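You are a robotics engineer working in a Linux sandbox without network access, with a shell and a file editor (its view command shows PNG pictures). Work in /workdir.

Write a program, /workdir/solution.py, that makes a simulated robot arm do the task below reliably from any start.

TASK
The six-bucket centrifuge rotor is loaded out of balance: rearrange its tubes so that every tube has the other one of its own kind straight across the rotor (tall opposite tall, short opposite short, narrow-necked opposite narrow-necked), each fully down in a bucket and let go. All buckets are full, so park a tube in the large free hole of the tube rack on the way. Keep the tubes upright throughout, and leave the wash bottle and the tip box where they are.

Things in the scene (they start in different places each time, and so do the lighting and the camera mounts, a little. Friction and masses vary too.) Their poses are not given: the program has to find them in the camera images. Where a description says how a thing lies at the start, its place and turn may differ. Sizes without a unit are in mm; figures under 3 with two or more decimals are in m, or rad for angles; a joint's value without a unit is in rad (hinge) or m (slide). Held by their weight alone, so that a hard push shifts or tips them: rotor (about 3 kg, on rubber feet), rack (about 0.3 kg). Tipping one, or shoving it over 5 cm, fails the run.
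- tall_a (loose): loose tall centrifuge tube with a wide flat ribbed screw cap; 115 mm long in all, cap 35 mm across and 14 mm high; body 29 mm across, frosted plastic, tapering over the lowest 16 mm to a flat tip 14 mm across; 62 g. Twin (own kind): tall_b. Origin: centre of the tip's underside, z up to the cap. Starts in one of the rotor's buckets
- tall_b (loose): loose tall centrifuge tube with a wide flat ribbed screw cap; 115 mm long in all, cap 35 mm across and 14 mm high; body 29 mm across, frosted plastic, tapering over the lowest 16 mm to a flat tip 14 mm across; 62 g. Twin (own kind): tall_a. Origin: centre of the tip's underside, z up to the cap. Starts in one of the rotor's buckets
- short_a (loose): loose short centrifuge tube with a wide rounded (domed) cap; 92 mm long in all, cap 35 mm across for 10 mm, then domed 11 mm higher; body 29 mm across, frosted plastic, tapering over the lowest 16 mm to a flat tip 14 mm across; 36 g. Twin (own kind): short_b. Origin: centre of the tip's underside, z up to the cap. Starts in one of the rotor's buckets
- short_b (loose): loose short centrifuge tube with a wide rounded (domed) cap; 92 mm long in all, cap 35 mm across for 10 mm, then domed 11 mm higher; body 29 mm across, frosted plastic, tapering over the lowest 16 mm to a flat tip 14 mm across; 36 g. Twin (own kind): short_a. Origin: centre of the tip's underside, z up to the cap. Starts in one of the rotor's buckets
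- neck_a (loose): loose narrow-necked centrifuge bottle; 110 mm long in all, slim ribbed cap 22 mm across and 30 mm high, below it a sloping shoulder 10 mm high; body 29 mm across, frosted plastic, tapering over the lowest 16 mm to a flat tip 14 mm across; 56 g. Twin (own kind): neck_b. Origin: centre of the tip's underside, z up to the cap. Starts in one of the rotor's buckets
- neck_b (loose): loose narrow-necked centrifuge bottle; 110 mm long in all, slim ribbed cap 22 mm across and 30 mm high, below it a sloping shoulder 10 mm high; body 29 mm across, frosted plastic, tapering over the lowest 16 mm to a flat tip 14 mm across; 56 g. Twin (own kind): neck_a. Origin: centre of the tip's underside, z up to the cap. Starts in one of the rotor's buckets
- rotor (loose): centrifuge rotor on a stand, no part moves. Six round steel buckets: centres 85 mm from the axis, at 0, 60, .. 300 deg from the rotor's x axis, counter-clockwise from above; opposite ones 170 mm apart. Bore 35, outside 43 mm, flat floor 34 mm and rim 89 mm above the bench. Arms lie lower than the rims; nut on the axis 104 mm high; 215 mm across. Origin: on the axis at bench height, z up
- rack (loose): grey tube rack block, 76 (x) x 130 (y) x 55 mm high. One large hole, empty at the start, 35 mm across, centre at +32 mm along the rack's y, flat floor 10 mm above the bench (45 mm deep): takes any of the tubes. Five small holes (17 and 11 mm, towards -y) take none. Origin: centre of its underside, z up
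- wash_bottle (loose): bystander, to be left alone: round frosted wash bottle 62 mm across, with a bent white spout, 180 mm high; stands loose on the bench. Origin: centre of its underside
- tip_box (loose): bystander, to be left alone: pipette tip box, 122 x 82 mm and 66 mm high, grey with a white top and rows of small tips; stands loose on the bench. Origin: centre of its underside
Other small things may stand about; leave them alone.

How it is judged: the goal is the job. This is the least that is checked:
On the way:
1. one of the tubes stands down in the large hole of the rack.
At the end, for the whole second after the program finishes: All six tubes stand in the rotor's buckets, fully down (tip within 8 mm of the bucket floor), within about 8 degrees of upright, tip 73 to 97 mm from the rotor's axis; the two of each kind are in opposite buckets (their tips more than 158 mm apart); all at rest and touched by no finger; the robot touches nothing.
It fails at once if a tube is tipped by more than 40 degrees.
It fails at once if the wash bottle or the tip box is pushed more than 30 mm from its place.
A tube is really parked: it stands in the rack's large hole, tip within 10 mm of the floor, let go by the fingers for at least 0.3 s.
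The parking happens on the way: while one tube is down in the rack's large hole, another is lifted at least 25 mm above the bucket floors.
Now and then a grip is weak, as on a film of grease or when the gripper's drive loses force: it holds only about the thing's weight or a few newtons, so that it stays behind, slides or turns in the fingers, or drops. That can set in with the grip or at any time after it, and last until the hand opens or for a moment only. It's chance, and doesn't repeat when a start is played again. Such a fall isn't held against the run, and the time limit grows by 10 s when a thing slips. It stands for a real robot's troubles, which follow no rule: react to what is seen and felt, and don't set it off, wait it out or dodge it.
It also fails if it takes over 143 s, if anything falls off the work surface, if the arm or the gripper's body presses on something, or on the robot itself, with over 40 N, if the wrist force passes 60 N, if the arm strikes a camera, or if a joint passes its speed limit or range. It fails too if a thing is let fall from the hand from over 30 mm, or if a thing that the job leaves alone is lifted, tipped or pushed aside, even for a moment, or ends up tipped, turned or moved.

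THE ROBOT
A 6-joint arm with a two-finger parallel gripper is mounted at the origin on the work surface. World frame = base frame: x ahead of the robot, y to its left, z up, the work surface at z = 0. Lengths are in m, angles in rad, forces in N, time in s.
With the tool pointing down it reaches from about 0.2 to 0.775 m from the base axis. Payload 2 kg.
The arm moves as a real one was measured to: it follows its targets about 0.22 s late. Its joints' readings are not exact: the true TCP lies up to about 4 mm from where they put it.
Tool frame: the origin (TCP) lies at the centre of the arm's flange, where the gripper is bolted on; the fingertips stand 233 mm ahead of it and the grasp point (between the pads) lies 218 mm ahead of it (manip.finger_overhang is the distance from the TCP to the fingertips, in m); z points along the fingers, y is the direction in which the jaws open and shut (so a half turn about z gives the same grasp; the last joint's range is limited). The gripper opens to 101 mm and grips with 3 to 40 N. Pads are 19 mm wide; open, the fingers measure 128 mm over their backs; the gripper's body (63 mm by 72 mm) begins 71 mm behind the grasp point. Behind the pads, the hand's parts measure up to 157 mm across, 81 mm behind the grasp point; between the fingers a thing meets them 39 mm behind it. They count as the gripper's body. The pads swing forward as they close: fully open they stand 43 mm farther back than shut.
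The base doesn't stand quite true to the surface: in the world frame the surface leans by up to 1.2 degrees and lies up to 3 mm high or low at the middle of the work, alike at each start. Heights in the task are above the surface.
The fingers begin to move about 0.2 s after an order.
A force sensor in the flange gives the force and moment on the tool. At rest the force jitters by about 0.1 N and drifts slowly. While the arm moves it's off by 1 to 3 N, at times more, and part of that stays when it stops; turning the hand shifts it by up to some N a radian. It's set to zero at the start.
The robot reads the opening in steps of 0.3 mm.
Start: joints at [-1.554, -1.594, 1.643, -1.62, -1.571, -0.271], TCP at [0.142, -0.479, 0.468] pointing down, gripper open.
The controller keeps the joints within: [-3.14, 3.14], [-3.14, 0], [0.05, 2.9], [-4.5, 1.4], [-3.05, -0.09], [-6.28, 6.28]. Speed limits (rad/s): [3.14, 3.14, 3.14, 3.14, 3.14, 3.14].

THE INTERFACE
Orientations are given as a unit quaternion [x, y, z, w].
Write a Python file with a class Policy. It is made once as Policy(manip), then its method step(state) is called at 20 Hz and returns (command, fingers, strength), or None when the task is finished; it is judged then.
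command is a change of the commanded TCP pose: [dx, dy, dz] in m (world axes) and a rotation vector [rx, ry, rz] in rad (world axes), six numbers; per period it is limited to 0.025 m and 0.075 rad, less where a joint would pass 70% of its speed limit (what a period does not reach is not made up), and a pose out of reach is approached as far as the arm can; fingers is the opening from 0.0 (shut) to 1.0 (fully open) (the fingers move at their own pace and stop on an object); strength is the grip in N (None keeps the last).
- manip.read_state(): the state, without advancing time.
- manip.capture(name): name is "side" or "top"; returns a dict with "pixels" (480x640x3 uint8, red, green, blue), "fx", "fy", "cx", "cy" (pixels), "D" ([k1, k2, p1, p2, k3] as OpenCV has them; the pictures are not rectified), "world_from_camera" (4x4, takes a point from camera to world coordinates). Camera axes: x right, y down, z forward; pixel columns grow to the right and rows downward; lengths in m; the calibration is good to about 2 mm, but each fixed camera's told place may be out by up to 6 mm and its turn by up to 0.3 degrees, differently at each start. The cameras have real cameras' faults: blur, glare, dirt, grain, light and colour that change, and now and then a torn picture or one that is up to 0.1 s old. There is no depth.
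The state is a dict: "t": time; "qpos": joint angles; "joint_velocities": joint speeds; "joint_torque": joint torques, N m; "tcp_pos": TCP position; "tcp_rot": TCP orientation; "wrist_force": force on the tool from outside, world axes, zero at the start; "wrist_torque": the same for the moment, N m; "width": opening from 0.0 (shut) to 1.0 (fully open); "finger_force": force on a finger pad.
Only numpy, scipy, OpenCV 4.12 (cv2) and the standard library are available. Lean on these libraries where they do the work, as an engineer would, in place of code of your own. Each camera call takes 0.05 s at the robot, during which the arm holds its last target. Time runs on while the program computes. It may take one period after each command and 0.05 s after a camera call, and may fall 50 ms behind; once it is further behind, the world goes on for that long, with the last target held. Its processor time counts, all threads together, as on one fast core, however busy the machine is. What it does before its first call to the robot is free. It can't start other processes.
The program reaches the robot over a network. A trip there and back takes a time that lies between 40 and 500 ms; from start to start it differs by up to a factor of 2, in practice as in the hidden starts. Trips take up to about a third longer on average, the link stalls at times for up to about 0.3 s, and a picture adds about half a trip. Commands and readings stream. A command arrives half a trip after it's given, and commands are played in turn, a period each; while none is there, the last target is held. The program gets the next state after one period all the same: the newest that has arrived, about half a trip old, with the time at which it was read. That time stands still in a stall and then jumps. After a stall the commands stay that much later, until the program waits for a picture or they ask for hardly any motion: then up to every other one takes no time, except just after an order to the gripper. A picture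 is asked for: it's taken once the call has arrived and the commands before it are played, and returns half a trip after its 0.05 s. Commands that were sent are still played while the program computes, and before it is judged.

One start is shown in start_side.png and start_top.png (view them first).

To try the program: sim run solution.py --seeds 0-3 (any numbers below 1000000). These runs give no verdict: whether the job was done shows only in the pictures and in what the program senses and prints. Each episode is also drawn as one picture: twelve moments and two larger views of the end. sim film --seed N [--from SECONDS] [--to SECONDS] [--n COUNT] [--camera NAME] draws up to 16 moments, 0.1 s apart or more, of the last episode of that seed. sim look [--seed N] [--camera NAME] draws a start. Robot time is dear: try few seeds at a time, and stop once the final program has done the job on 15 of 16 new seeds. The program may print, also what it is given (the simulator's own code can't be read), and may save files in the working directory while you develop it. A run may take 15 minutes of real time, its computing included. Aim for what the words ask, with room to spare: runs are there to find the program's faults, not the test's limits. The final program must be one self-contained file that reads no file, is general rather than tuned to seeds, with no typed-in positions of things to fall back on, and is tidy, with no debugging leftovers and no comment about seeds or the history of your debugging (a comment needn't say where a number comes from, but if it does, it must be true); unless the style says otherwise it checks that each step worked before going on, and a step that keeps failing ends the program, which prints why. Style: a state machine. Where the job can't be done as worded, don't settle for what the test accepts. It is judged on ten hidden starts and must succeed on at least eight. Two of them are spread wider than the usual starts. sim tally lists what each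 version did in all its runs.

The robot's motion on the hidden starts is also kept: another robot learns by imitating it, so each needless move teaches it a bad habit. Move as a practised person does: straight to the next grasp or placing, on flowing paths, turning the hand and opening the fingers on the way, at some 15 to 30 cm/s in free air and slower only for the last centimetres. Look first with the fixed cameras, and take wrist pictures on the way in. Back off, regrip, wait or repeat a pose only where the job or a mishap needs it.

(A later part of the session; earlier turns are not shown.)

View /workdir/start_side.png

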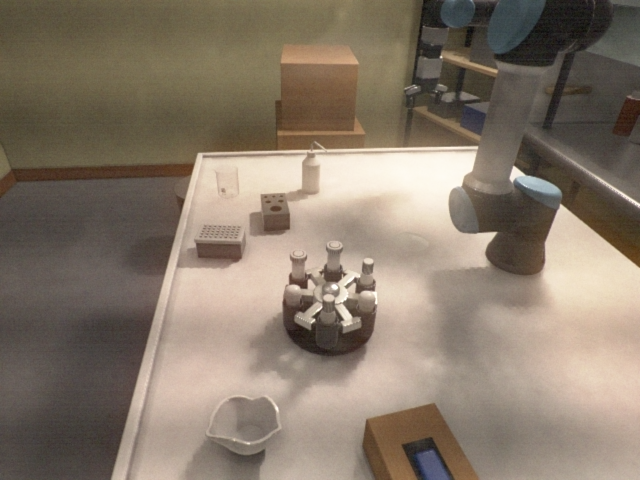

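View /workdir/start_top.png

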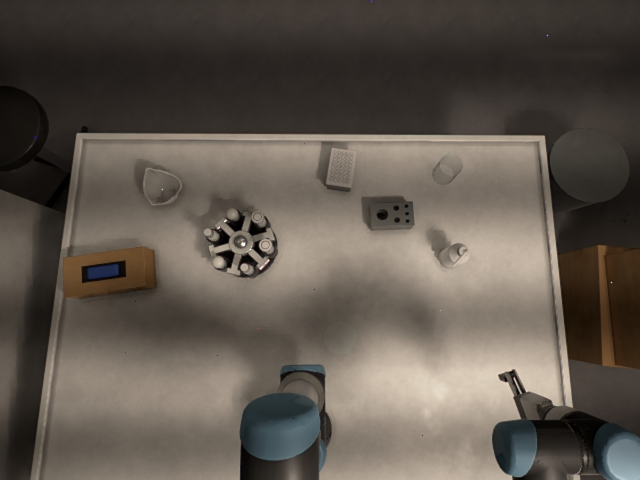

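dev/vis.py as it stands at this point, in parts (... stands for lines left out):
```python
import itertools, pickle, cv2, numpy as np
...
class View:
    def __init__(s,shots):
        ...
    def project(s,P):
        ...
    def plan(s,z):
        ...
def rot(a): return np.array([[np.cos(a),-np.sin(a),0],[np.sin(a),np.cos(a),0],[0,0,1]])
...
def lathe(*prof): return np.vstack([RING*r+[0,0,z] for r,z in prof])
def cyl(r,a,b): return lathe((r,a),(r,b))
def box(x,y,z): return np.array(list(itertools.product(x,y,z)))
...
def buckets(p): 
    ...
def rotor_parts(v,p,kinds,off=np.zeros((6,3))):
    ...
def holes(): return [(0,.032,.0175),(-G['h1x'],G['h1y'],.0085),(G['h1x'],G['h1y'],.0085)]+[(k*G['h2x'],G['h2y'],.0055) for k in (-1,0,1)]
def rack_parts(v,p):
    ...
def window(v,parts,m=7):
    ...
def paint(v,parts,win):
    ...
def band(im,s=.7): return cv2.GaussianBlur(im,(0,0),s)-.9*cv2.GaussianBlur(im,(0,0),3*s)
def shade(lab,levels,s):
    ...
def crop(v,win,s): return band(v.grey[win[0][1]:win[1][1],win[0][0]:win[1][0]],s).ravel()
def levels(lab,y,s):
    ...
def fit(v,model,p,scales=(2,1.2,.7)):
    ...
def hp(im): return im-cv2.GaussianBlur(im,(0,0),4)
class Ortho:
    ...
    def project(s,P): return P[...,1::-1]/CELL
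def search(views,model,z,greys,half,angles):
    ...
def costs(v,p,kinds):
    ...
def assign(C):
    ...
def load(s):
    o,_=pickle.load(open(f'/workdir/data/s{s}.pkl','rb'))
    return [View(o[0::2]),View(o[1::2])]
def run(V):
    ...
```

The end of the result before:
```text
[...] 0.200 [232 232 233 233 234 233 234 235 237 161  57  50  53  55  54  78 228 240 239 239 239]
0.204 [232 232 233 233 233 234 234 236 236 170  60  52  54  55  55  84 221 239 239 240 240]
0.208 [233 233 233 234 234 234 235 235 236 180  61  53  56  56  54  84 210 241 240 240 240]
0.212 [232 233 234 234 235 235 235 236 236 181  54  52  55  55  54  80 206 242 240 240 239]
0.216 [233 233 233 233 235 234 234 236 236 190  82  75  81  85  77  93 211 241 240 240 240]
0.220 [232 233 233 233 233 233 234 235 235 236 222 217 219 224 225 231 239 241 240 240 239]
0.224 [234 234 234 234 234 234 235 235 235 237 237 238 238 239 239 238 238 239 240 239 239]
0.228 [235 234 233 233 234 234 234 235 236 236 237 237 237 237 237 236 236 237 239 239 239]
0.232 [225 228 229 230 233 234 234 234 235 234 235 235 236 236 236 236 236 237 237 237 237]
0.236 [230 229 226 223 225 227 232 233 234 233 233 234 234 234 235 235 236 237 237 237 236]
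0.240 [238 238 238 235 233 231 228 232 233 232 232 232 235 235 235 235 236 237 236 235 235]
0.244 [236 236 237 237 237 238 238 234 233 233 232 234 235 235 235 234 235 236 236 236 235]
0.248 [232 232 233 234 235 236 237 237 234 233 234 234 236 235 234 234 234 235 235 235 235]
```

```bash
cd /workdir; cat > solution.py <<'E'
"""Balance a six-bucket centrifuge rotor, using the rack's large hole as the spare place.

Solid models of the rotor, the tubes and the rack are fitted to both fixed cameras. One
picture of the hand on its way in ties the cameras to the arm. The tubes then go from slot to
slot (0-5: the buckets, 6: the rack's hole) on rounded paths, and the hand gives way to side
forces whenever a tube is in a bore. Policy, at the end of the file, is the state machine.

Positions are in the bench frame (the world frame made level with the bench), in metres.
"""
import itertools
from collections import deque, namedtuple

import cv2
import numpy as np
from scipy.optimize import least_squares
from scipy.spatial.transform import Rotation

cv2.setNumThreads(1)

# ---------------------------------------------------------------------------- the cell

# How the bench leans against the robot's base, measured by touch and by stereo.
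WORLD_FROM_BENCH = Rotation.from_rotvec([-0.0075, 0.005, 0.0])
BENCH_ORIGIN = np.array([0.0, 0.0, 0.0037])
UP = np.array([0.0, 0.0, 1.0])

Kind = namedtuple("Kind", "name length cap grip")  # grip: height of the grasp point over the tip
TALL = Kind("tall", 0.115, 0.035, 0.099)
SHORT = Kind("short", 0.092, 0.035, 0.075)
NECK = Kind("narrow-necked", 0.110, 0.022, 0.097)
CONTENTS = (TALL, SHORT, NECK, None)

RACK = 6
FLOOR = [0.034] * 6 + [0.010]
RIM = [0.089] * 6 + [0.055]
BUCKET_CIRCLE = 0.085
NUT_TOP = 0.104
BOTTLE_TOP = 0.180

PERIOD = 0.05
REACH = 0.765
GRASP_AHEAD = 0.2185      # flange to grasp point
STROKE = 0.101
FINGER_LINK = 0.055       # the pads swing on links of this length
FINGERTIP = 0.015         # grasp point to fingertips
FINGER_THICKNESS = 0.009
JAW_GAP = 0.019           # how much wider than a cap the jaws open
GRIP_FORCE = 10.0         # low enough that a jammed tube slides before anything is overloaded

FREE_SPEED, BORE_SPEED, ENTRY_SPEED, SEAT_SPEED = 0.28, 0.12, 0.06, 0.025
ACCELERATION = 0.8
LEAD = 0.09               # commands run this many seconds ahead, against the arm's lag
CONTACT_FORCE = 5.0
MAX_SLIDE = 0.026         # a tube can slide this far down the pads and still be held
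MAX_TRIES = 4


def turn(angle):
    return Rotation.from_rotvec(angle * UP).as_matrix()


def heading(angle):
    return np.array([np.cos(angle), np.sin(angle)])


def pad_setback(width):
    """How far the pads stand behind their shut position at this opening."""
    return FINGER_LINK - np.sqrt(FINGER_LINK ** 2 - (width / 2 + 0.003) ** 2)


# ---------------------------------------------------------------------------- solid models
# A model is a list of (surface label, corner points of a convex part), in painting order.

BENCH, BASE, BUCKET, ARM_SIDE, ARM_TOP, NUT, BODY, RIBS, CAP, BLOCK_SIDE, BLOCK_TOP, HOLE = range(12)
TYPICAL_GREYS = np.float32([170, 30, 30, 120, 140, 140, 160, 120, 185, 110, 110, 35])
CIRCLE = np.array([[*heading(a), 0.0] for a in np.arange(32) * np.pi / 16])


def lathe(*profile):
    return np.vstack([CIRCLE * radius + z * UP for radius, z in profile])


def cylinder(radius, *heights):
    return lathe(*[(radius, z) for z in heights])


def box(xs, ys, zs):
    return np.array(list(itertools.product(xs, ys, zs)))


def moved(parts, offset):
    return [(label, points + offset) for label, points in parts]


TUBE_HEADS = {
    TALL: [(RIBS, cylinder(0.0175, 0.101, 0.115)), (CAP, cylinder(0.0175, 0.115)),
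           (RIBS, cylinder(0.0118, 0.115)), (CAP, cylinder(0.0092, 0.115))],
    SHORT: [(BODY, cylinder(0.0175, 0.071, 0.081)),
            (CAP, lathe((0.0175, 0.081), (0.015, 0.0867), (0.009, 0.0905), (0.001, 0.092)))],
    NECK: [(BODY, lathe((0.0145, 0.070), (0.010, 0.080))),
           (RIBS, cylinder(0.011, 0.080, 0.110)), (CAP, cylinder(0.011, 0.110))],
}
RACK_BLOCK = [(BLOCK_SIDE, box((-0.038, 0.038), (-0.097, 0.033), (0.0, 0.055))),
              (BLOCK_TOP, box((-0.038, 0.038), (-0.097, 0.033), (0.055,)))] + [
    (HOLE, cylinder(radius, 0.055) + [x, y, 0.0])
    for radius, xs, y in ((0.0175, (0.0,), 0.0), (0.0085, (-0.019, 0.019), -0.0445),
                          (0.0055, (-0.024, 0.0, 0.024), -0.0765)) for x in xs]
BOTTLE = [(BODY, lathe((0.029, 0.0), (0.031, 0.005), (0.031, 0.110), (0.014, 0.130))),
          (BODY, cylinder(0.014, 0.130, 0.148)), (BODY, cylinder(0.004, 0.148, 0.175))]
ARM_LOW, ARM_HIGH, HUB_RADIUS, HUB_TOP = 0.0655, 0.0815, 0.0365, 0.085
ARMS = np.array([box(xs, (-half, half), (ARM_LOW, ARM_HIGH)) @ turn((k + 0.5) * np.pi / 3).T
                 for k in range(6) for xs, half in (((0.03, 0.0815), 0.0095), ((0.0815, 0.0985), 0.02))])
STAND = [(BASE, cylinder(0.0975, 0.001, 0.009)), (BASE, cylinder(0.025, 0.009, ARM_LOW))]
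HUB_WAIST = cylinder(HUB_RADIUS, ARM_LOW, ARM_HIGH)
HUB_HEAD = [(ARM_SIDE, cylinder(HUB_RADIUS, ARM_HIGH, HUB_TOP)), (ARM_TOP, cylinder(HUB_RADIUS, HUB_TOP)),
            (NUT, lathe((0.022, HUB_TOP), (0.0176, 0.098), (0.005, NUT_TOP)))]
BUCKET_LAYERS = [cylinder(0.0215, *z) for z in ((0.033, ARM_LOW), (ARM_LOW, ARM_HIGH), (ARM_HIGH, RIM[0]))]


def bucket_centres(pose):
    return np.array([pose[:2] + BUCKET_CIRCLE * heading(pose[2] + k * np.pi / 3) for k in range(6)])


def tube_model(kind, slot, xy):
    """What shows of a tube that stands in a slot."""
    if kind is None:
        return []
    head = TUBE_HEADS[kind]
    body = cylinder(0.0145, RIM[slot] - FLOOR[slot], head[0][1][0, 2])
    return moved([(BODY, body)] + head, np.array([xy[0], xy[1], FLOOR[slot]]))


def rotor_model(eye, pose, load):
    """The rotor at pose (x, y, yaw): layer by layer upwards, and far to near within a layer."""
    centre = np.array([pose[0], pose[1], 0.0])
    buckets = np.c_[bucket_centres(pose), np.zeros(6)]
    arms = ARMS @ turn(pose[2]).T + centre
    low, waist, high = ([(BUCKET, layer + b) for b in buckets] for layer in BUCKET_LAYERS)
    waist += [(ARM_SIDE, arm) for arm in arms] + [(ARM_SIDE, HUB_WAIST + centre)]
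    ranges = np.linalg.norm((np.vstack([buckets, arms.mean(1), centre]) - eye)[:, :2], axis=1)
    parts = moved(STAND, centre) + low + [waist[i] for i in np.argsort(-ranges)]
    parts += [(ARM_TOP, arm[1::2]) for arm in arms] + moved(HUB_HEAD, centre) + high
    for slot in np.argsort(-ranges[:6]):
        parts += tube_model(load[slot], slot, buckets[slot])
    return parts


def rack_model(_eye, pose, load):
    """The rack with its large hole at (x, y), turned by yaw."""
    turned = turn(pose[2]).T
    block = [(label, points @ turned + [pose[0], pose[1], 0.0]) for label, points in RACK_BLOCK]
    return block + tube_model(load[RACK], RACK, pose)


# ---------------------------------------------------------------------------- vision

CELL = 0.003
GRID = np.dstack(np.meshgrid(np.arange(0.15, 0.9, CELL), np.arange(-0.6, 0.6, CELL), indexing="ij"))
SUBPIXELS = 4
LOADS = np.array(sorted(set(itertools.permutations([0, 0, 1, 1, 2, 2, 3]))))  # indices into CONTENTS


def blur(image, sigma):
    return cv2.GaussianBlur(image, (0, 0), sigma)


def detail(image, scale):
    """Band-pass filter: keeps outlines, drops grain, glare and soft shadows."""
    return (blur(image, scale) - 0.9 * blur(image, 3 * scale)).ravel()


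def paint(project, parts, window):
    """Supersampled label image of a model within a window (low corner, high corner)."""
    low, high = window
    labels = np.zeros((high - low)[::-1] * SUBPIXELS, np.uint8)
    pixels = project(np.vstack([points for _, points in parts]))
    pixels = np.round(((pixels - low + 0.5) * SUBPIXELS - 0.5) * 16).astype(np.int32)
    start = 0
    for label, points in parts:
        cv2.fillConvexPoly(labels, cv2.convexHull(pixels[start:start + len(points)]), label, shift=4)
        start += len(points)
    return labels


def shade(labels, greys):
    table = np.zeros(256, np.float32)
    table[:len(greys)] = greys
    return cv2.resize(cv2.LUT(labels, table), None, fx=1 / SUBPIXELS, fy=1 / SUBPIXELS,
                      interpolation=cv2.INTER_AREA)


def edge_directions(image, faint):
    """Edge direction as a doubled-angle vector, so that light-on-dark equals dark-on-light."""
    image = blur(image, 0.7)
    x, y = cv2.Sobel(image, -1, 1, 0), cv2.Sobel(image, -1, 0, 1)
    return np.dstack([x * x - y * y, 2 * x * y]) / (x * x + y * y + faint ** 2)[..., None]


class View:
    """A grey picture with its camera."""

    def __init__(self, shots):
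        shot = shots[0]
        self.grey = np.mean([cv2.cvtColor(s["pixels"], cv2.COLOR_RGB2GRAY) for s in shots], 0, np.float32)
        self.focal = np.array([shot["fx"], shot["fy"]])
        self.centre = np.array([shot["cx"], shot["cy"]])
        self.size = np.array(self.grey.shape[::-1])
        self.distortion = shot["D"]
        pose = np.array(shot["world_from_camera"])
        self.axes = WORLD_FROM_BENCH.as_matrix().T @ pose[:3, :3]
        self.eye = WORLD_FROM_BENCH.inv().apply(pose[:3, 3] - BENCH_ORIGIN)

    def project(self, points):
        """OpenCV's camera model, without the costly derivatives of cv2.projectPoints."""
        local = (points - self.eye) @ self.axes
        x, y = local[..., 0] / local[..., 2], local[..., 1] / local[..., 2]
        k1, k2, p1, p2, k3 = self.distortion
        r2 = np.minimum(x * x + y * y, 1.5)
        gain = 1 + r2 * (k1 + r2 * (k2 + r2 * k3))
        return np.stack([x * gain + 2 * p1 * x * y + p2 * (r2 + 2 * x * x),
                         y * gain + 2 * p2 * x * y + p1 * (r2 + 2 * y * y)], -1) * self.focal + self.centre

    def project_level(self, xy, z):
        return self.project(np.insert(xy, 2, z, axis=-1))

    def window(self, parts, margin=7):
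        pixels = self.project(np.vstack([points for _, points in parts]))
        return pixels.min(0).astype(int) - margin, pixels.max(0).astype(int) + margin + 1

    def crop(self, window):
        low, high = window
        return cv2.getRectSubPix(self.grey, (high - low).tolist(), ((low + high - 1) / 2).tolist())

    def plan(self, z):
        """The level z as seen from straight above on GRID, with its contrast evened out."""
        image = cv2.remap(self.grey, np.float32(self.project_level(GRID, z)), None, cv2.INTER_LINEAR,
                          borderMode=cv2.BORDER_REPLICATE)
        image = np.log(image + 30)
        image -= blur(image, 4)
        return image / np.sqrt(blur(image * image, 8) + 0.02 ** 2)


def search(views, model, load, z, yaws):
    """Rough pose of a model anywhere on the bench, by its plan at height z."""
    plans = [view.plan(z) for view in views]
    half = 35
    window = np.array([[-half, -half], [half + 1, half + 1]])
    found = []
    for yaw in yaws:
        parts = model(UP, np.array([0.0, 0.0, yaw]), load)
        template = shade(paint(lambda p: p[:, 1::-1] / CELL, parts, window), TYPICAL_GREYS)
        first, *others = (cv2.matchTemplate(plan, template - blur(template, 4), cv2.TM_CCOEFF_NORMED)
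                          for plan in plans)
        scores = first + 0.6 * sum(cv2.dilate(other, np.ones((7, 7))) for other in others)
        _, score, _, (column, row) = cv2.minMaxLoc(scores)
        found.append((score, *GRID[row + half, column + half], yaw))
    return np.array(max(found)[1:])


def fit_greys(labels, seen, scale):
    """The grey of each surface that explains the picture best; unseen surfaces stay typical."""
    present = np.flatnonzero(np.bincount(labels[::2, ::2].ravel()))
    basis = np.stack([detail(shade(labels, unit), scale) for unit in np.eye(len(TYPICAL_GREYS))[present]], 1)
    fitted = np.linalg.lstsq(basis.T @ basis, basis.T @ seen, rcond=None)[0]
    greys = TYPICAL_GREYS * fitted[BENCH] / TYPICAL_GREYS[BENCH]
    greys[present] = fitted
    return greys


def fit_pose(view, model, load, pose, scales):
    """Refine a pose on one picture, coarse to fine. Returns it and the model's correlation."""
    steps = np.diag([0.001, 0.001, 0.015])
    window = view.window(model(view.eye, pose, load))

    def labels(p):
        return paint(view.project, model(view.eye, p, load), window)

    def drawn(p):
        return detail(shade(labels(p), greys), scale)

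    for scale in scales:
        seen = detail(view.crop(window), scale)
        greys = fit_greys(labels(pose), seen, scale)
        slopes = np.stack([(drawn(pose + step) - drawn(pose - step)) / 2 for step in steps])
        for _ in range(3):
            error = seen - drawn(pose)
            weighted = slopes / (1 + (error / (1.5 * error.std() + 1e-6)) ** 2)
            pose = pose + steps @ np.linalg.lstsq(weighted @ slopes.T, weighted @ error, rcond=None)[0]
    return pose, np.corrcoef(seen, seen - error)[0, 1]


def content_costs(view, model, load, pose, slots):
    """For each of the slots, how much worse than the best each of CONTENTS explains the picture."""
    window = view.window(model(view.eye, pose, [TALL] * 7))
    seen = detail(view.crop(window), 0.7)
    greys = fit_greys(paint(view.project, model(view.eye, pose, load), window), seen, 0.7)
    costs = np.zeros((len(slots), len(CONTENTS)))
    for (i, slot), (j, content) in itertools.product(enumerate(slots), enumerate(CONTENTS)):
        parts = model(view.eye, pose, load[:slot] + [content] + load[slot + 1:])
        costs[i, j] = np.sum((seen - detail(shade(paint(view.project, parts, window), greys), 0.7)) ** 2)
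    return (costs - costs.min(1, keepdims=True)) / costs.min()


def bottle_likeness(view, places, hidden):
    """How well a bottle's outline shows at each of some places close together, past the hidden parts."""
    middle = places.mean(0)
    parts = moved(BOTTLE, np.array([*middle, 0.0]))
    low, high = view.window(parts, 3)
    outline = edge_directions(shade(paint(view.project, parts, (low, high)), np.arange(12) == BODY), 1.5)
    corners = np.round(view.project_level(places, 0.08) - view.project_level(middle, 0.08)).astype(int) + low
    window = corners.min(0), corners.max(0) + high - low
    edges = edge_directions(np.log(view.crop(window) + 30), 0.08)
    edges[cv2.dilate(paint(view.project, hidden, window)[::SUBPIXELS, ::SUBPIXELS], np.ones((5, 5))) > 0] = 0
    scores = cv2.matchTemplate(edges, outline, cv2.TM_CCORR) / np.linalg.norm(outline, axis=2).sum()
    columns, rows = (corners - window[0]).T
    return cv2.dilate(scores, np.ones((3, 3)))[rows, columns]


class Scene:
    """What the two cameras (top, side) show: poses per camera, and the load of the seven slots."""

    def __init__(self, views):
        self.views = views
        self.load = [NECK] * 6 + [None]
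        rough = search(views[:1], rotor_model, self.load, ARM_HIGH, np.arange(10) * np.pi / 30)
        self.rotor = [fit_pose(view, rotor_model, self.load, rough, (2.0, 1.0))[0] for view in views]
        rough = search(views, rack_model, self.load, RIM[RACK], np.arange(36) * np.pi / 18)
        self.rack = [fit_pose(view, rack_model, self.load, rough, (2.0, 1.2))[0] for view in views]
        self.read_load()
        self.rotor, self.rotor_match = self.refit(rotor_model, self.rotor)
        self.rack, self.rack_match = self.refit(rack_model, self.rack)
        self.margin, self.missing = self.read_load()

    def refit(self, model, poses):
        return zip(*[fit_pose(view, model, self.load, pose, (0.7,)) for view, pose in zip(self.views, poses)])

    def read_load(self):
        """Take the likeliest load. Returns its lead over the next, and whether a tube seems absent."""
        costs = sum(np.vstack([content_costs(view, rotor_model, self.load, rotor, range(6)),
                               content_costs(view, rack_model, self.load, rack, [RACK]) * 0.2])
                    for view, rotor, rack in zip(self.views, self.rotor, self.rack))
        totals = costs[np.arange(7), LOADS].sum(1)
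        best, second = np.argsort(totals)[:2]
        self.load = [CONTENTS[i] for i in LOADS[best]]
        return totals[second] - totals[best], np.sum(costs[:, -1] == 0) > 1

    def doubt(self):
        """Why this reading can't be trusted, or None."""
        if min(self.rotor_match) < 0.5 or np.linalg.norm(np.subtract(*self.rotor)[:2]) > 0.035:
            return "the rotor is not seen clearly"
        if max(self.rack_match) < 0.5:
            return "the rack is not seen clearly"
        if self.missing:
            return "a tube is neither in the rotor nor in the rack"
        if self.margin < 0.02:
            return "the kinds of tube can't be told apart"
        return None

    def locate(self, sighting=None):
        """The seven slots' (x, y) in the arm's own reckoning.

        Adjusts both cameras, the arm's offset and the two objects within their tolerances until
        all views agree. sighting is a fingertip's position by the arm, and its side camera pixel.
        """
        heights = np.array([0.07, 0.05])
        seen = np.array([[view.project_level(poses[c][:2], z) for poses, z in zip((self.rotor, self.rack), heights)]
                         for c, view in enumerate(self.views)])
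        trust = np.array([[3.0, np.interp(match, [0.35, 0.7], [0.0, 3.0])] for match in self.rack_match])
        tolerances = np.array(([0.003] * 3 + [0.0025] * 3) * 2 + [0.002, 0.002, 0.0012] + [0.0007] * 2)

        def misfit(x):
            errors = x[4:] * tolerances
            cameras, arm, levels = errors[:12].reshape(2, 2, 3), errors[12:15], errors[15:]

            def pixels(c, points):
                view, (shift, twist) = self.views[c], cameras[c]
                return view.project(points + shift + np.cross(twist, points - view.eye))

            things = np.c_[x[:4].reshape(2, 2), heights + levels]
            terms = [x[4:]] + [((pixels(c, things) - seen[c]) * trust[c, :, None]).ravel() for c in (0, 1)]
            if sighting is not None:
                terms.append((pixels(1, sighting[0] + arm) - sighting[1]) * [3.0, 2.0])
            return np.concatenate(terms)

        guess = np.r_[self.rotor[0][:2], self.rack[np.argmax(self.rack_match)][:2], np.zeros(len(tolerances))]
        x = least_squares(misfit, guess, method="lm", ftol=1e-3).x
        rotor, hole = x[:4].reshape(2, 2) - (x[4:] * tolerances)[12:14]
        yaw = np.average([pose[2] for pose in self.rotor], weights=[2, 1])
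        return np.vstack([bucket_centres(np.r_[rotor, yaw]), hole])

    def bottle_near(self, slots):
        """Where the wash bottle stands if it is close enough to a slot to be in the way, else None."""
        places = GRID[::2, ::2].reshape(-1, 2)
        ranges = np.linalg.norm(places[:, None] - np.vstack([slots, slots[:6].mean(0)]), axis=2)
        places = places[(ranges.min(1) < 0.125) & (ranges[:, RACK] > 0.065) & (ranges[:, -1] > 0.14)]
        hidden = [rotor_model(view.eye, rotor, self.load) + rack_model(view.eye, rack, self.load)
                  for view, rotor, rack in zip(self.views, self.rotor, self.rack)]
        tiles = (places - places.min(0)) // 0.11 @ [100, 1]
        scores = np.zeros(len(places))
        for tile in np.unique(tiles):
            scores[tiles == tile] = sum(weight * bottle_likeness(view, places[tiles == tile], parts)
                                        for view, parts, weight in zip(self.views, hidden, (1.0, 0.5)))
        self.bottle_score = scores.max(), places[scores.argmax()]
        return places[scores.argmax()] if scores.max() > 0.38 else None


def find_fingertip(view, before, tip, across):
    """Pixel of the end of the near finger, a dark bar in front of the earlier picture; None if unclear."""
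    bar = [(1, np.array([tip + side * 0.0097 * across + z * UP for side in (-1, 1) for z in (0.0, 0.085)]))]
    low, high = view.window([(1, np.vstack([bar[0][1][::2], tip + 0.05 * UP]))], 5)
    slack = 12
    cover = blur(shade(paint(view.project, bar, (low, high)), [0, 1]), 0.6)
    now, behind = (v.crop((low - slack, high + slack)) for v in (view, before))
    behind = behind * np.median((now + 1) / (behind + 1))
    darkened = now < 0.75 * behind
    if darkened.sum() < 0.25 * cover.sum():
        return None
    change, contrast = behind - now, behind - np.median(now[darkened])

    def summed(image, weights):
        return cv2.matchTemplate(np.float32(image), np.float32(weights), cv2.TM_CCORR)

    explained = 2 * summed(change * contrast, cover) - summed(contrast ** 2, cover ** 2)
    total = summed(change ** 2, np.ones_like(cover))
    share = explained / np.maximum(total, 0.2 * total.max())
    _, best, _, (u, v) = cv2.minMaxLoc(share)
    if best < 0.6 or not (0 < u < 2 * slack and 0 < v < 2 * slack):
        return None
    fine = [(a - c) / (2 * (a - 2 * b + c)) for a, b, c in (share[v, u - 1:u + 2], share[v - 1:v + 2, u])]
    return view.project(tip) + [u - slack, v - slack] + fine


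# ---------------------------------------------------------------------------- planning

def balanced(load):
    return load[RACK] is None and load[:3] == load[3:6]


def after_move(load, source):
    """The load once the tube in source has gone to the free slot."""
    load = list(load)
    load[load.index(None)], load[source] = load[source], None
    return load


def shortest_plans(load):
    """All shortest lists of slots to pick from, each tube going to the slot then free."""
    branches = [([], load)]
    while not any(balanced(end) for _, end in branches):
        branches = [(plan + [slot], after_move(end, slot)) for plan, end in branches for slot in range(7) if end[slot]]
    return [plan for plan, end in branches if balanced(end)]


def distance_to_segment(point, a, b):
    along = np.clip((point - a) @ (b - a) / max((b - a) @ (b - a), 1e-9), 0, 1)
    return np.linalg.norm(a + along * (b - a) - point)


def arch(start, goal, height):
    """Closely spaced points up from start, across at height and down to goal, with round corners."""
    height = max(height, start[2], goal[2])
    a, b = np.r_[start[:2], height], np.r_[goal[:2], height]
    span = np.linalg.norm(b - a)
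    inward = (b - a) * min(0.5, 0.055 / max(span, 1e-9))
    t = np.linspace(0, 1, 40)[:, None]

    def bend(p, corner, q):
        return (1 - t) ** 2 * p + 2 * t * (1 - t) * corner + t ** 2 * q

    return np.vstack([start, bend(a - min(0.04, height - start[2]) * UP, a, a + inward),
                      bend(b - inward, b, b - min(0.04, height - goal[2]) * UP), goal])


def schedule(corners, speed_limit):
    """One point per period along a polyline, as fast as speed_limit(points) and ACCELERATION allow."""
    lengths = np.r_[0, np.cumsum(np.linalg.norm(np.diff(corners, axis=0), axis=1))]
    if lengths[-1] < 1e-4:
        return np.array([corners[0], corners[-1]])
    s, ds = np.linspace(0, lengths[-1], int(lengths[-1] / 0.002) + 8, retstep=True)
    points = np.column_stack([np.interp(s, lengths, axis) for axis in np.transpose(corners)])
    curvature = np.linalg.norm(np.gradient(np.gradient(points, ds, axis=0), ds, axis=0), axis=1)
    squared = np.minimum(speed_limit(points) ** 2, 1.3 * ACCELERATION / (curvature + 1e-6))
    squared[[0, -1]] = 0
    gain = 2 * ACCELERATION * s
    squared = np.minimum(np.minimum.accumulate(squared - gain) + gain,
                         np.minimum.accumulate((squared + gain)[::-1])[::-1] - gain)
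    speed = np.sqrt(np.maximum(squared, 0))
    times = np.r_[0, np.cumsum(2 * ds / (speed[1:] + speed[:-1]))]
    ticks = np.linspace(0, times[-1], int(np.ceil(times[-1] / PERIOD)) + 1)
    return np.column_stack([np.interp(ticks, times, axis) for axis in points.T])


def led(path):
    """The commands that make the lagging arm follow a scheduled path."""
    ahead = path + LEAD * np.gradient(path, PERIOD, axis=0)
    return np.vstack([ahead[1:-1], path[-1]])


# ---------------------------------------------------------------------------- the hand

class Hand:
    """Target and readings of the grasp point, with the tool pointing down. yaw is the jaws' direction."""

    def __init__(self, state):
        self.loads = deque(maxlen=6)
        self.unloaded = np.zeros(3)
        self.sense(state)
        self.sent = np.array(state["tcp_pos"]), Rotation.from_quat(state["tcp_rot"])
        jaws = self.sent[1].apply([0, 1, 0])
        self.target, self.yaw, self.opening = self.position.copy(), np.arctan2(jaws[1], jaws[0]), STROKE

    def sense(self, state):
        self.position = WORLD_FROM_BENCH.inv().apply(state["tcp_pos"] - BENCH_ORIGIN) - GRASP_AHEAD * UP
        self.width = state["width"] * STROKE
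        self.squeeze = state["finger_force"]
        # Side forces are read from the moment, which is far steadier than the force itself.
        moment, lever = state["wrist_torque"], 0.3
        self.loads.append([-moment[1] / lever, moment[0] / lever, state["wrist_force"][2]])

    def tare(self):
        self.unloaded = np.median(self.loads, axis=0)

    @property
    def force(self):
        return self.loads[-1] - self.unloaded

    def blocked(self):
        return self.force[2] > CONTACT_FORCE

    def arrived(self, within):
        return np.linalg.norm(self.position - self.target) < within

    def holds(self, kind):
        return abs(self.width - kind.cap) < 0.004

    def command(self):
        position = WORLD_FROM_BENCH.apply(self.target + GRASP_AHEAD * UP) + BENCH_ORIGIN
        rotation = WORLD_FROM_BENCH * Rotation.from_euler("xz", [np.pi, self.yaw + np.pi / 2])
        shift, twist = position - self.sent[0], (rotation * self.sent[1].inv()).as_rotvec()
        shift *= 0.024 / max(np.linalg.norm(shift), 0.024)
        twist *= 0.07 / max(np.linalg.norm(twist), 0.07)
        self.sent = self.sent[0] + shift, Rotation.from_rotvec(twist) * self.sent[1]
        return np.r_[shift, twist], self.opening / STROKE, GRIP_FORCE


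# ---------------------------------------------------------------------------- the state machine

class GiveUp(Exception):
    pass


class Policy:
    """Each state is a generator that yields once per period and returns the next state.

    survey -> approach -> reach -> grip -> carry -> release -> reach ... -> withdraw -> end
    Mishaps lead to reseat (the tube met a rim), recover (it left the fingers) or stand_back,
    which clears the view for a new survey.
    """

    def __init__(self, manip):
        self.manip = manip
        self.hand = None
        self.home = None
        self.scene = None
        self.sighting = None
        self.slots = None         # (x, y) of the seven slots
        self.load = None          # what each slot holds; a tube in the hand counts to its source
        self.bottle = None
        self.plan = []            # slots still to pick from
        self.sight_yaw = 0.0
        self.failures = {}
        self.machine = self.run()

    def step(self, state):
        if self.hand is None:
            self.hand = Hand(state)
            self.home = self.hand.target.copy()
        self.hand.sense(state)
        try:
            next(self.machine)
        except StopIteration:
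            return None
        return self.hand.command()

    def run(self):
        state = self.survey
        try:
            while state:
                state = yield from state()
            print("Done: the rotor is balanced.")
        except GiveUp as reason:
            print(f"Giving up: {reason}.")

    def setback(self, step, reason):
        """Count a failure of a step, and end the program when it keeps failing."""
        self.failures[step] = self.failures.get(step, 0) + 1
        if self.failures[step] >= MAX_TRIES:
            raise GiveUp(f"{step} failed {MAX_TRIES} times; {reason}")
        print(f"{step}: {reason}; trying again.")

    # ---- states

    def survey(self):
        """Find the rotor, the rack and the tubes, and choose the moves."""
        self.scene = Scene([View([self.manip.capture(name) for _ in range(2)]) for name in ("top", "side")])
        if self.scene.doubt():
            self.setback("survey", self.scene.doubt())
            yield from self.wait(0.3)
            return self.survey
        self.load = self.scene.load
        if balanced(self.load):
            return None
        self.slots = self.scene.locate(self.sighting)
        self.bottle = self.scene.bottle_near(self.slots)
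        self.plan = min(shortest_plans(self.load), key=self.plan_cost)
        return self.approach if self.sighting is None else self.reach

    def approach(self):
        """Come over the first tube edge-on to the side camera, and see where the hand really is."""
        hand, side = self.hand, self.scene.views[1]
        over = self.slots[self.source]
        self.sight_yaw = self.edge_on_yaw(over)
        hand.opening = self.kind.cap + JAW_GAP
        yield from self.follow(arch(hand.target, np.r_[over, 0.21], self.home[2]), self.sight_yaw)
        yield from self.wait(0.6, lambda: hand.arrived(0.002))
        near = np.r_[heading(hand.yaw) * np.sign(heading(hand.yaw) @ (side.eye[:2] - over)), 0.0]
        tip = (hand.target + near * (hand.width / 2 + FINGER_THICKNESS)
               - (FINGERTIP - pad_setback(hand.width)) * UP)
        for _ in range(2):
            pixel = find_fingertip(View([self.manip.capture("side")]), side, tip, np.cross(near, UP))
            if pixel is not None:
                self.sighting = tip, pixel
                self.slots = self.scene.locate(self.sighting)
                break
        else:
            print("approach: the fingers don't show clearly; going by the cameras' calibration and by feel.")
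        return self.reach

    def reach(self):
        """Bring the open fingers down around the next tube's cap."""
        hand = self.hand
        yield from self.travel(self.source, self.kind, carrying=False)
        yield from self.wait(0.5, lambda: hand.blocked() or hand.arrived(0.008))
        if hand.blocked():
            yield from self.rise(0.02)
            self.setback("reach", "the fingers met something on the way down")
            self.sighting = None
            return self.stand_back
        if not hand.arrived(0.02):
            raise GiveUp("the arm can't reach the tube")
        return self.grip

    def grip(self):
        """Close on the cap, and check by its width that it is the expected one."""
        hand = self.hand
        hand.opening = 0.0
        yield from self.wait(0.2)
        hand.tare()
        widths = deque([STROKE], maxlen=4)

        def closed():
            widths.append(hand.width)
            stopped = np.ptp(widths) < 0.0005 and hand.width < self.kind.cap + JAW_GAP / 2
            return stopped or (hand.holds(self.kind) and hand.squeeze > 0.6 * GRIP_FORCE)

        yield from self.wait(1.5, closed, give_at=self.source)
        if hand.holds(self.kind):
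            return self.carry
        reason = f"the jaws stopped at {hand.width * 1000:.0f} mm, not on a {self.kind.name} tube's cap"
        yield from self.let_go()
        self.setback("grip", reason)
        self.sighting = None
        return self.stand_back

    def carry(self):
        """Lift the tube out, take it over and lower it into the free slot."""
        hand = self.hand
        yield from self.travel(self.free, self.kind, carrying=True)
        yield from self.wait(0.8, lambda: hand.blocked() or hand.arrived(0.003) or not hand.holds(self.kind),
                             give_at=self.free)
        if not hand.holds(self.kind):
            return self.recover
        if hand.blocked():
            hand.target[2] = hand.position[2]
        if hand.position[2] - self.kind.grip - FLOOR[self.free] > MAX_SLIDE:
            return self.reseat
        return self.release

    def reseat(self):
        """The tube stopped high up: ease off, and aim where the rim pushes it, or else to either side."""
        hand = self.hand
        push = hand.force[:2]
        yield from self.rise(0.015)
        self.setback("insertion", "the tube stopped at the mouth of the hole")
        if np.linalg.norm(push) > 1.0:
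            self.slots[self.free] += 0.003 * push / np.linalg.norm(push)
        else:
            tries = self.failures["insertion"]
            self.slots[self.free] += 0.008 * tries * (-1) ** tries * heading(hand.yaw + np.pi / 2)
        return self.carry

    def release(self):
        """Let the seated tube go."""
        yield from self.let_go()
        self.load = after_move(self.load, self.plan.pop(0))
        for step in ("reach", "grip", "carry", "insertion"):
            self.failures.pop(step, None)
        return self.reach if self.plan else self.withdraw

    def recover(self):
        """The tube left the fingers: take it again if it never left its bore, else look for it."""
        stayed = self.in_bore(self.source, self.kind.grip)
        self.setback("carry", "the tube slipped out of the fingers")
        yield from self.let_go()
        return self.reach if stayed else self.stand_back

    def stand_back(self):
        """Take the arm out of both cameras' way."""
        yield from self.follow(arch(self.hand.target, self.home, self.home[2]), self.hand.yaw)
        return self.survey

    def withdraw(self):
        """Lift clear, and check in the side camera that the buckets hold what they should."""
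        yield from self.rise(0.27 - self.hand.target[2])
        yield from self.wait(0.5, lambda: self.hand.arrived(0.015))
        view = View([self.manip.capture("side")])
        pose, _ = fit_pose(view, rotor_model, self.load, self.scene.rotor[1], (0.7,))
        costs = content_costs(view, rotor_model, self.load, pose, range(6))
        self.final_costs = [costs[slot, CONTENTS.index(self.load[slot])] for slot in range(6)]
        if max(costs[slot, CONTENTS.index(self.load[slot])] for slot in range(6)) < 0.02:
            return None
        self.setback("final check", "the rotor doesn't look balanced")
        return self.stand_back

    # ---- the job at hand

    @property
    def source(self):
        return self.plan[0]

    @property
    def kind(self):
        return self.load[self.source]

    @property
    def free(self):
        return self.load.index(None)

    def in_bore(self, slot, hang):
        """Whether a point that hangs this far below the grasp point is in the slot."""
        position = self.hand.position
        return position[2] - hang < RIM[slot] and np.linalg.norm(position[:2] - self.slots[slot]) < 0.012

    def obstacles(self, without):
        """(centre, radius, top) of what stands up from the bench, less the tubes in some slots."""
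        centre = self.slots[:6].mean(0)
        found = [(centre, 0.107, RIM[0]), (centre, 0.022, NUT_TOP)]
        found += [(self.slots[slot], kind.cap / 2, FLOOR[slot] + kind.length)
                  for slot, kind in enumerate(self.load) if kind and slot not in without]
        if self.bottle is not None:
            found.append((self.bottle, 0.055, BOTTLE_TOP))
        return found

    def crowding(self, slot, kind, yaw, without):
        """By how much the open hand, at a tube in this slot, lacks room to its neighbours."""
        lack = 0.0
        for centre, radius, top in self.obstacles(without):
            above = top - FLOOR[slot] - kind.grip
            if above > -FINGERTIP:
                span = heading(yaw) * (0.042 if above > 0.025 else 0.027)
                room = distance_to_segment(centre, self.slots[slot] - span, self.slots[slot] + span)
                lack = max(lack, radius + 0.022 - room)
        return lack

    def edge_on_yaw(self, place):
        """The jaw direction, nearest the present one, that lies along the side camera's line of sight."""
        x, y = self.scene.views[1].eye[:2] - place
        return self.hand.yaw + (np.arctan2(y, x) - self.hand.yaw + np.pi / 2) % np.pi - np.pi / 2

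    def roomy_yaw(self):
        """The jaw direction for this move: turned no more than the room at both its ends asks for."""
        ends = self.source, self.free
        return min(self.hand.yaw + np.radians(np.arange(-90, 91, 15)),
                   key=lambda yaw: sum(self.crowding(slot, self.kind, yaw, ends) for slot in ends)
                   + 0.004 * abs(yaw - self.hand.yaw) + 0.001 * abs(yaw - self.sight_yaw))

    def plan_cost(self, plan):
        """Length of the hand's way, plus penalties for cramped and far-off slots."""
        load, at, cost = self.load, self.hand.target[:2], 0.0
        yaw = self.edge_on_yaw(self.slots[plan[0]])
        for source in plan:
            ends = source, load.index(None)
            for slot in ends:
                cost += np.linalg.norm(self.slots[slot] - at) + 20 * self.crowding(slot, load[source], yaw, ends)
                at = self.slots[slot]
                cost += 100 * max(0.0, np.linalg.norm(at) - REACH)
            load = after_move(load, source)
        return cost

    # ---- motions

    def wait(self, seconds, until=lambda: False, give_at=None):
        for _ in range(round(seconds / PERIOD)):
            if until():
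                return
            if give_at is not None and self.in_bore(give_at, self.kind.grip):
                self.hand.target[:2] += self.give_way(give_at)
            yield

    def give_way(self, slot):
        """Move the slot's reckoned place with the side force on the tube in it; returns the shift."""
        push = self.hand.force[:2]
        size = np.linalg.norm(push)
        shift = push / max(size, 1e-6) * np.clip(0.003 * (size - 0.4), 0.0, 0.008) * PERIOD
        if slot != RACK:
            self.slots[:RACK] += shift
        if slot == RACK or self.free == RACK:
            self.slots[RACK] += shift
        return shift

    def let_go(self):
        hand = self.hand
        hand.opening = min(max(self.kind.cap, hand.width) + JAW_GAP, STROKE)
        yield from self.wait(2.0, lambda: hand.width > hand.opening - JAW_GAP / 2)
        if hand.width <= hand.opening - JAW_GAP / 2:
            raise GiveUp("the fingers don't open")

    def rise(self, height):
        start = np.r_[self.hand.target[:2], max(self.hand.target[2], self.hand.position[2])]
        yield from self.follow([start, start + height * UP], self.hand.yaw)

    def follow(self, corners, yaw):
        """Move through free air, turning the hand on the way."""
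        hand = self.hand
        path = led(schedule(corners, lambda points: FREE_SPEED))
        for point, angle in zip(path, np.linspace(hand.yaw, yaw, len(path) + 1)[1:]):
            hand.target, hand.yaw = point, angle
            yield

    def travel(self, slot, kind, carrying):
        """One flowing move out of where the hand is, over what is between, and down to a tube's seat.

        Ends early if the descent is blocked or a carried tube is lost.
        """
        hand = self.hand
        start, start_yaw, planned = hand.target.copy(), hand.yaw, self.slots.copy()
        origin = np.argmin(np.linalg.norm(planned - start[:2], axis=1))
        goal = np.r_[planned[slot], FLOOR[slot] + kind.grip + (0.001 if carrying else 0.0)]
        span = np.linalg.norm((goal - start)[:2])

        # Heights of the grasp point at which what hangs below it leaves the origin and enters the slot.
        if carrying:
            hang, margin, yaw = kind.grip, MAX_SLIDE + 0.004, hand.yaw
            leave, enter = RIM[origin] + hang, RIM[slot] + hang
        else:
            hang, margin, yaw = FINGERTIP, 0.015, self.roomy_yaw()
            leave, enter = (FLOOR[s] + (self.load[s] or kind).length + hang - pad_setback(kind.cap + JAW_GAP)
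                            for s in (origin, slot))
        if span < 0.02:
            corners = [start, np.r_[goal[:2], min(start[2], enter + 0.01)], goal]
        else:
            sweep = 0.035 if carrying else 0.05
            tops = [top + hang + margin for centre, radius, top in self.obstacles((origin, slot))
                    if distance_to_segment(centre, start[:2], goal[:2]) < radius + sweep]
            corners = arch(start, goal, max([leave + 0.04, enter + 0.05] + tops))

        def progress(points):
            return 1 - np.linalg.norm(points[..., :2] - goal[:2], axis=-1) / max(span, 0.02)

        def speed_limit(points):
            z, down = points[:, 2], progress(points) > 0.5
            return np.select([down & (z < goal[2] + 0.003), down & (abs(z - enter + 0.005) < 0.012),
                              z < np.where(down, enter, leave - 0.015)],
                             [SEAT_SPEED, ENTRY_SPEED, BORE_SPEED], FREE_SPEED)

        path = led(schedule(corners, speed_limit))
        aloft = path[:, 2] > np.where(progress(path) > 0.5, enter + 0.005, leave)
        turned = np.cumsum(aloft) / max(aloft.sum(), 1)
        for point, share, clear, twist in zip(path, np.clip(progress(path), 0, 1), aloft, turned):
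            if carrying and not hand.holds(kind):
                return
            if share > 0.5 and hand.position[2] > enter + (MAX_SLIDE if carrying else 0.005):
                hand.tare()
            elif progress(hand.position) > 0.5 and hand.blocked():
                return
            for end in {origin, slot} if carrying else ():
                if self.in_bore(end, hang + (MAX_SLIDE if end == slot else 0.0)):
                    self.give_way(end)
            if clear and not carrying:
                hand.opening = kind.cap + JAW_GAP
            shifts = self.slots - planned
            hand.target = point + np.r_[(1 - share) * shifts[origin] + share * shifts[slot], 0.0]
            hand.yaw = start_yaw + twist * (yaw - start_yaw)
            yield
E
cat > dev/off.py <<'E'
import sys,pickle,time; sys.path.insert(0,'/workdir')
from solution import *
np.set_printoptions(precision=3,suppress=True,linewidth=200)
for s in range(24):
    o,_=pickle.load(open(f'/workdir/data/s{s}.pkl','rb'))
    t=time.process_time(); S=Scene([View(o[0:4:2]),View(o[1:4:2])]); t1=time.process_time(); sl=S.locate(); t2=time.process_time(); b=S.bottle_near(sl); t3=time.process_time()
    print(s,''.join(k.name[0] if k else '-' for k in S.load),S.doubt(),'%.2f'%S.margin,np.array(S.rotor_match),np.array(S.rack_match),sl[:6].mean(0),sl[6],b,getattr(S,'bottle_score',''),np.diff([t,t1,t2,t3]))
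E
OMP_NUM_THREADS=1 python3 dev/off.py
```

```text
0 snttsn- None 0.34 [0.865 0.803] [0.809 0.658] [ 0.518 -0.071] [0.652 0.144] None (np.float64(0.35960566997528076), array([0.678, 0.036])) [0.383 0.009 0.251]
1 ntssnt- None 0.23 [0.849 0.783] [0.78  0.691] [0.56  0.211] [ 0.649 -0.041] None (np.float64(0.36624112725257874), array([0.72 , 0.102])) [0.682 0.008 0.255]
2 tnnsst- None 0.18 [0.852 0.803] [0.793 0.647] [ 0.525 -0.154] [0.507 0.083] [ 0.552 -0.348] (np.float64(0.4127124845981598), array([ 0.552, -0.348])) [0.548 0.012 0.344]
3 tnnsst- None 0.23 [0.854 0.787] [0.776 0.462] [0.638 0.048] [ 0.535 -0.145] [ 0.462 -0.24 ] (np.float64(0.44485267996788025), array([ 0.462, -0.24 ])) [0.623 0.014 0.312]
4 tntssn- None 0.29 [0.896 0.764] [0.866 0.762] [ 0.516 -0.215] [0.681 0.144] [ 0.546 -0.408] (np.float64(0.5698187351226807), array([ 0.546, -0.408])) [0.585 0.011 0.375]
5 tsnnts- None 0.26 [0.866 0.802] [0.751 0.929] [0.545 0.144] [ 0.69  -0.137] [ 0.648 -0.006] (np.float64(0.4651568830013275), array([ 0.648, -0.006])) [0.596 0.014 0.386]
6 sttnns- None 0.23 [0.863 0.778] [0.831 0.817] [ 0.618 -0.088] [0.522 0.13 ] [ 0.798 -0.162] (np.float64(0.3825152814388275), array([ 0.798, -0.162])) [0.592 0.014 0.306]
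7 tsnnts- None 0.21 [0.877 0.753] [0.807 0.654] [0.617 0.074] [ 0.589 -0.204] None (np.float64(0.3385497033596039), array([ 0.69 , -0.144])) [0.615 0.015 0.326]
8 ttsnsn- None 0.18 [0.881 0.787] [0.779 0.8  ] [ 0.56  -0.066] [0.6   0.186] [ 0.744 -0.108] (np.float64(0.42148083448410034), array([ 0.744, -0.108])) [0.511 0.008 0.227]
9 tsnnts- None 0.21 [0.875 0.745] [0.81  0.684] [0.61  0.201] [ 0.5   -0.068] None (np.float64(0.3023137152194977), array([ 0.546, -0.162])) [0.403 0.011 0.254]
10 tnnsst- None 0.31 [0.905 0.798] [0.822 0.82 ] [ 0.582 -0.148] [0.62  0.276] None (np.float64(0.3501751124858856), array([0.66 , 0.192])) [0.38  0.009 0.263]
11 tnnsst- None 0.21 [0.907 0.761] [0.914 0.51 ] [ 0.595 -0.19 ] [0.48  0.322] None (np.float64(0.324333131313324), array([ 0.726, -0.048])) [0.568 0.015 0.409]
12 tssntn- None 0.23 [0.893 0.768] [0.766 0.581] [0.618 0.159] [ 0.582 -0.08 ] [0.75  0.012] (np.float64(0.5049903392791748), array([0.75 , 0.012])) [0.522 0.009 0.242]
13 tssntn- None 0.23 [0.886 0.78 ] [0.758 0.592] [0.571 0.238] [ 0.626 -0.   ] None (np.float64(0.3144833445549011), array([ 0.576, -0.084])) [0.397 0.008 0.252]
14 nntsts- None 0.31 [0.863 0.745] [0.697 0.748] [0.527 0.193] [ 0.627 -0.005] [0.36 0.3 ] (np.float64(0.45656818151474), array([0.36, 0.3 ])) [0.408 0.008 0.218]
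15 tsnsnt- None 0.20 [0.888 0.714] [0.763 0.855] [ 0.544 -0.242] [0.561 0.278] [ 0.558 -0.414] (np.float64(0.4819365441799164), array([ 0.558, -0.414])) [0.391 0.011 0.287]
16 nnsstt- None 0.45 [0.892 0.759] [0.75 0.62] [0.46  0.222] [ 0.456 -0.015] None (np.float64(0.3078347444534302), array([0.372, 0.39 ])) [0.434 0.01  0.252]
17 nnsstt- None 0.30 [0.898 0.827] [0.867 0.784] [ 0.543 -0.247] [0.573 0.189] [ 0.528 -0.45 ] (np.float64(0.4035114645957947), array([ 0.528, -0.45 ])) [0.402 0.009 0.265]
18 tnnsst- None 0.24 [0.901 0.753] [0.871 0.506] [0.562 0.095] [ 0.597 -0.083] None (np.float64(0.27465853095054626), array([0.744, 0.072])) [0.579 0.009 0.224]
19 tntssn- None 0.43 [0.901 0.84 ] [0.881 0.863] [0.459 0.244] [ 0.622 -0.103] None (np.float64(0.30309250950813293), array([ 0.594, -0.186])) [0.515 0.008 0.354]
20 tntssn- None 0.39 [0.905 0.796] [0.714 0.705] [0.599 0.168] [ 0.656 -0.183] [ 0.75  -0.108] (np.float64(0.44378820061683655), array([ 0.75 , -0.108])) [0.442 0.01  0.269]
21 ssttnn- None 0.21 [0.843 0.725] [0.744 0.559] [ 0.565 -0.062] [0.618 0.168] None (np.float64(0.36140456795692444), array([0.546, 0.108])) [0.39  0.01  0.236]
22 snttsn- None 0.24 [0.86  0.803] [0.643 0.794] [0.5   0.222] [ 0.655 -0.038] None (np.float64(0.3700272738933563), array([ 0.774, -0.006])) [0.393 0.008 0.273]
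23 tstsnn- None 0.33 [0.907 0.795] [0.844 0.805] [ 0.488 -0.156] [0.567 0.316] [ 0.306 -0.132] (np.float64(0.3862423002719879), array([ 0.306, -0.132])) [0.388 0.009 0.27 ]
```

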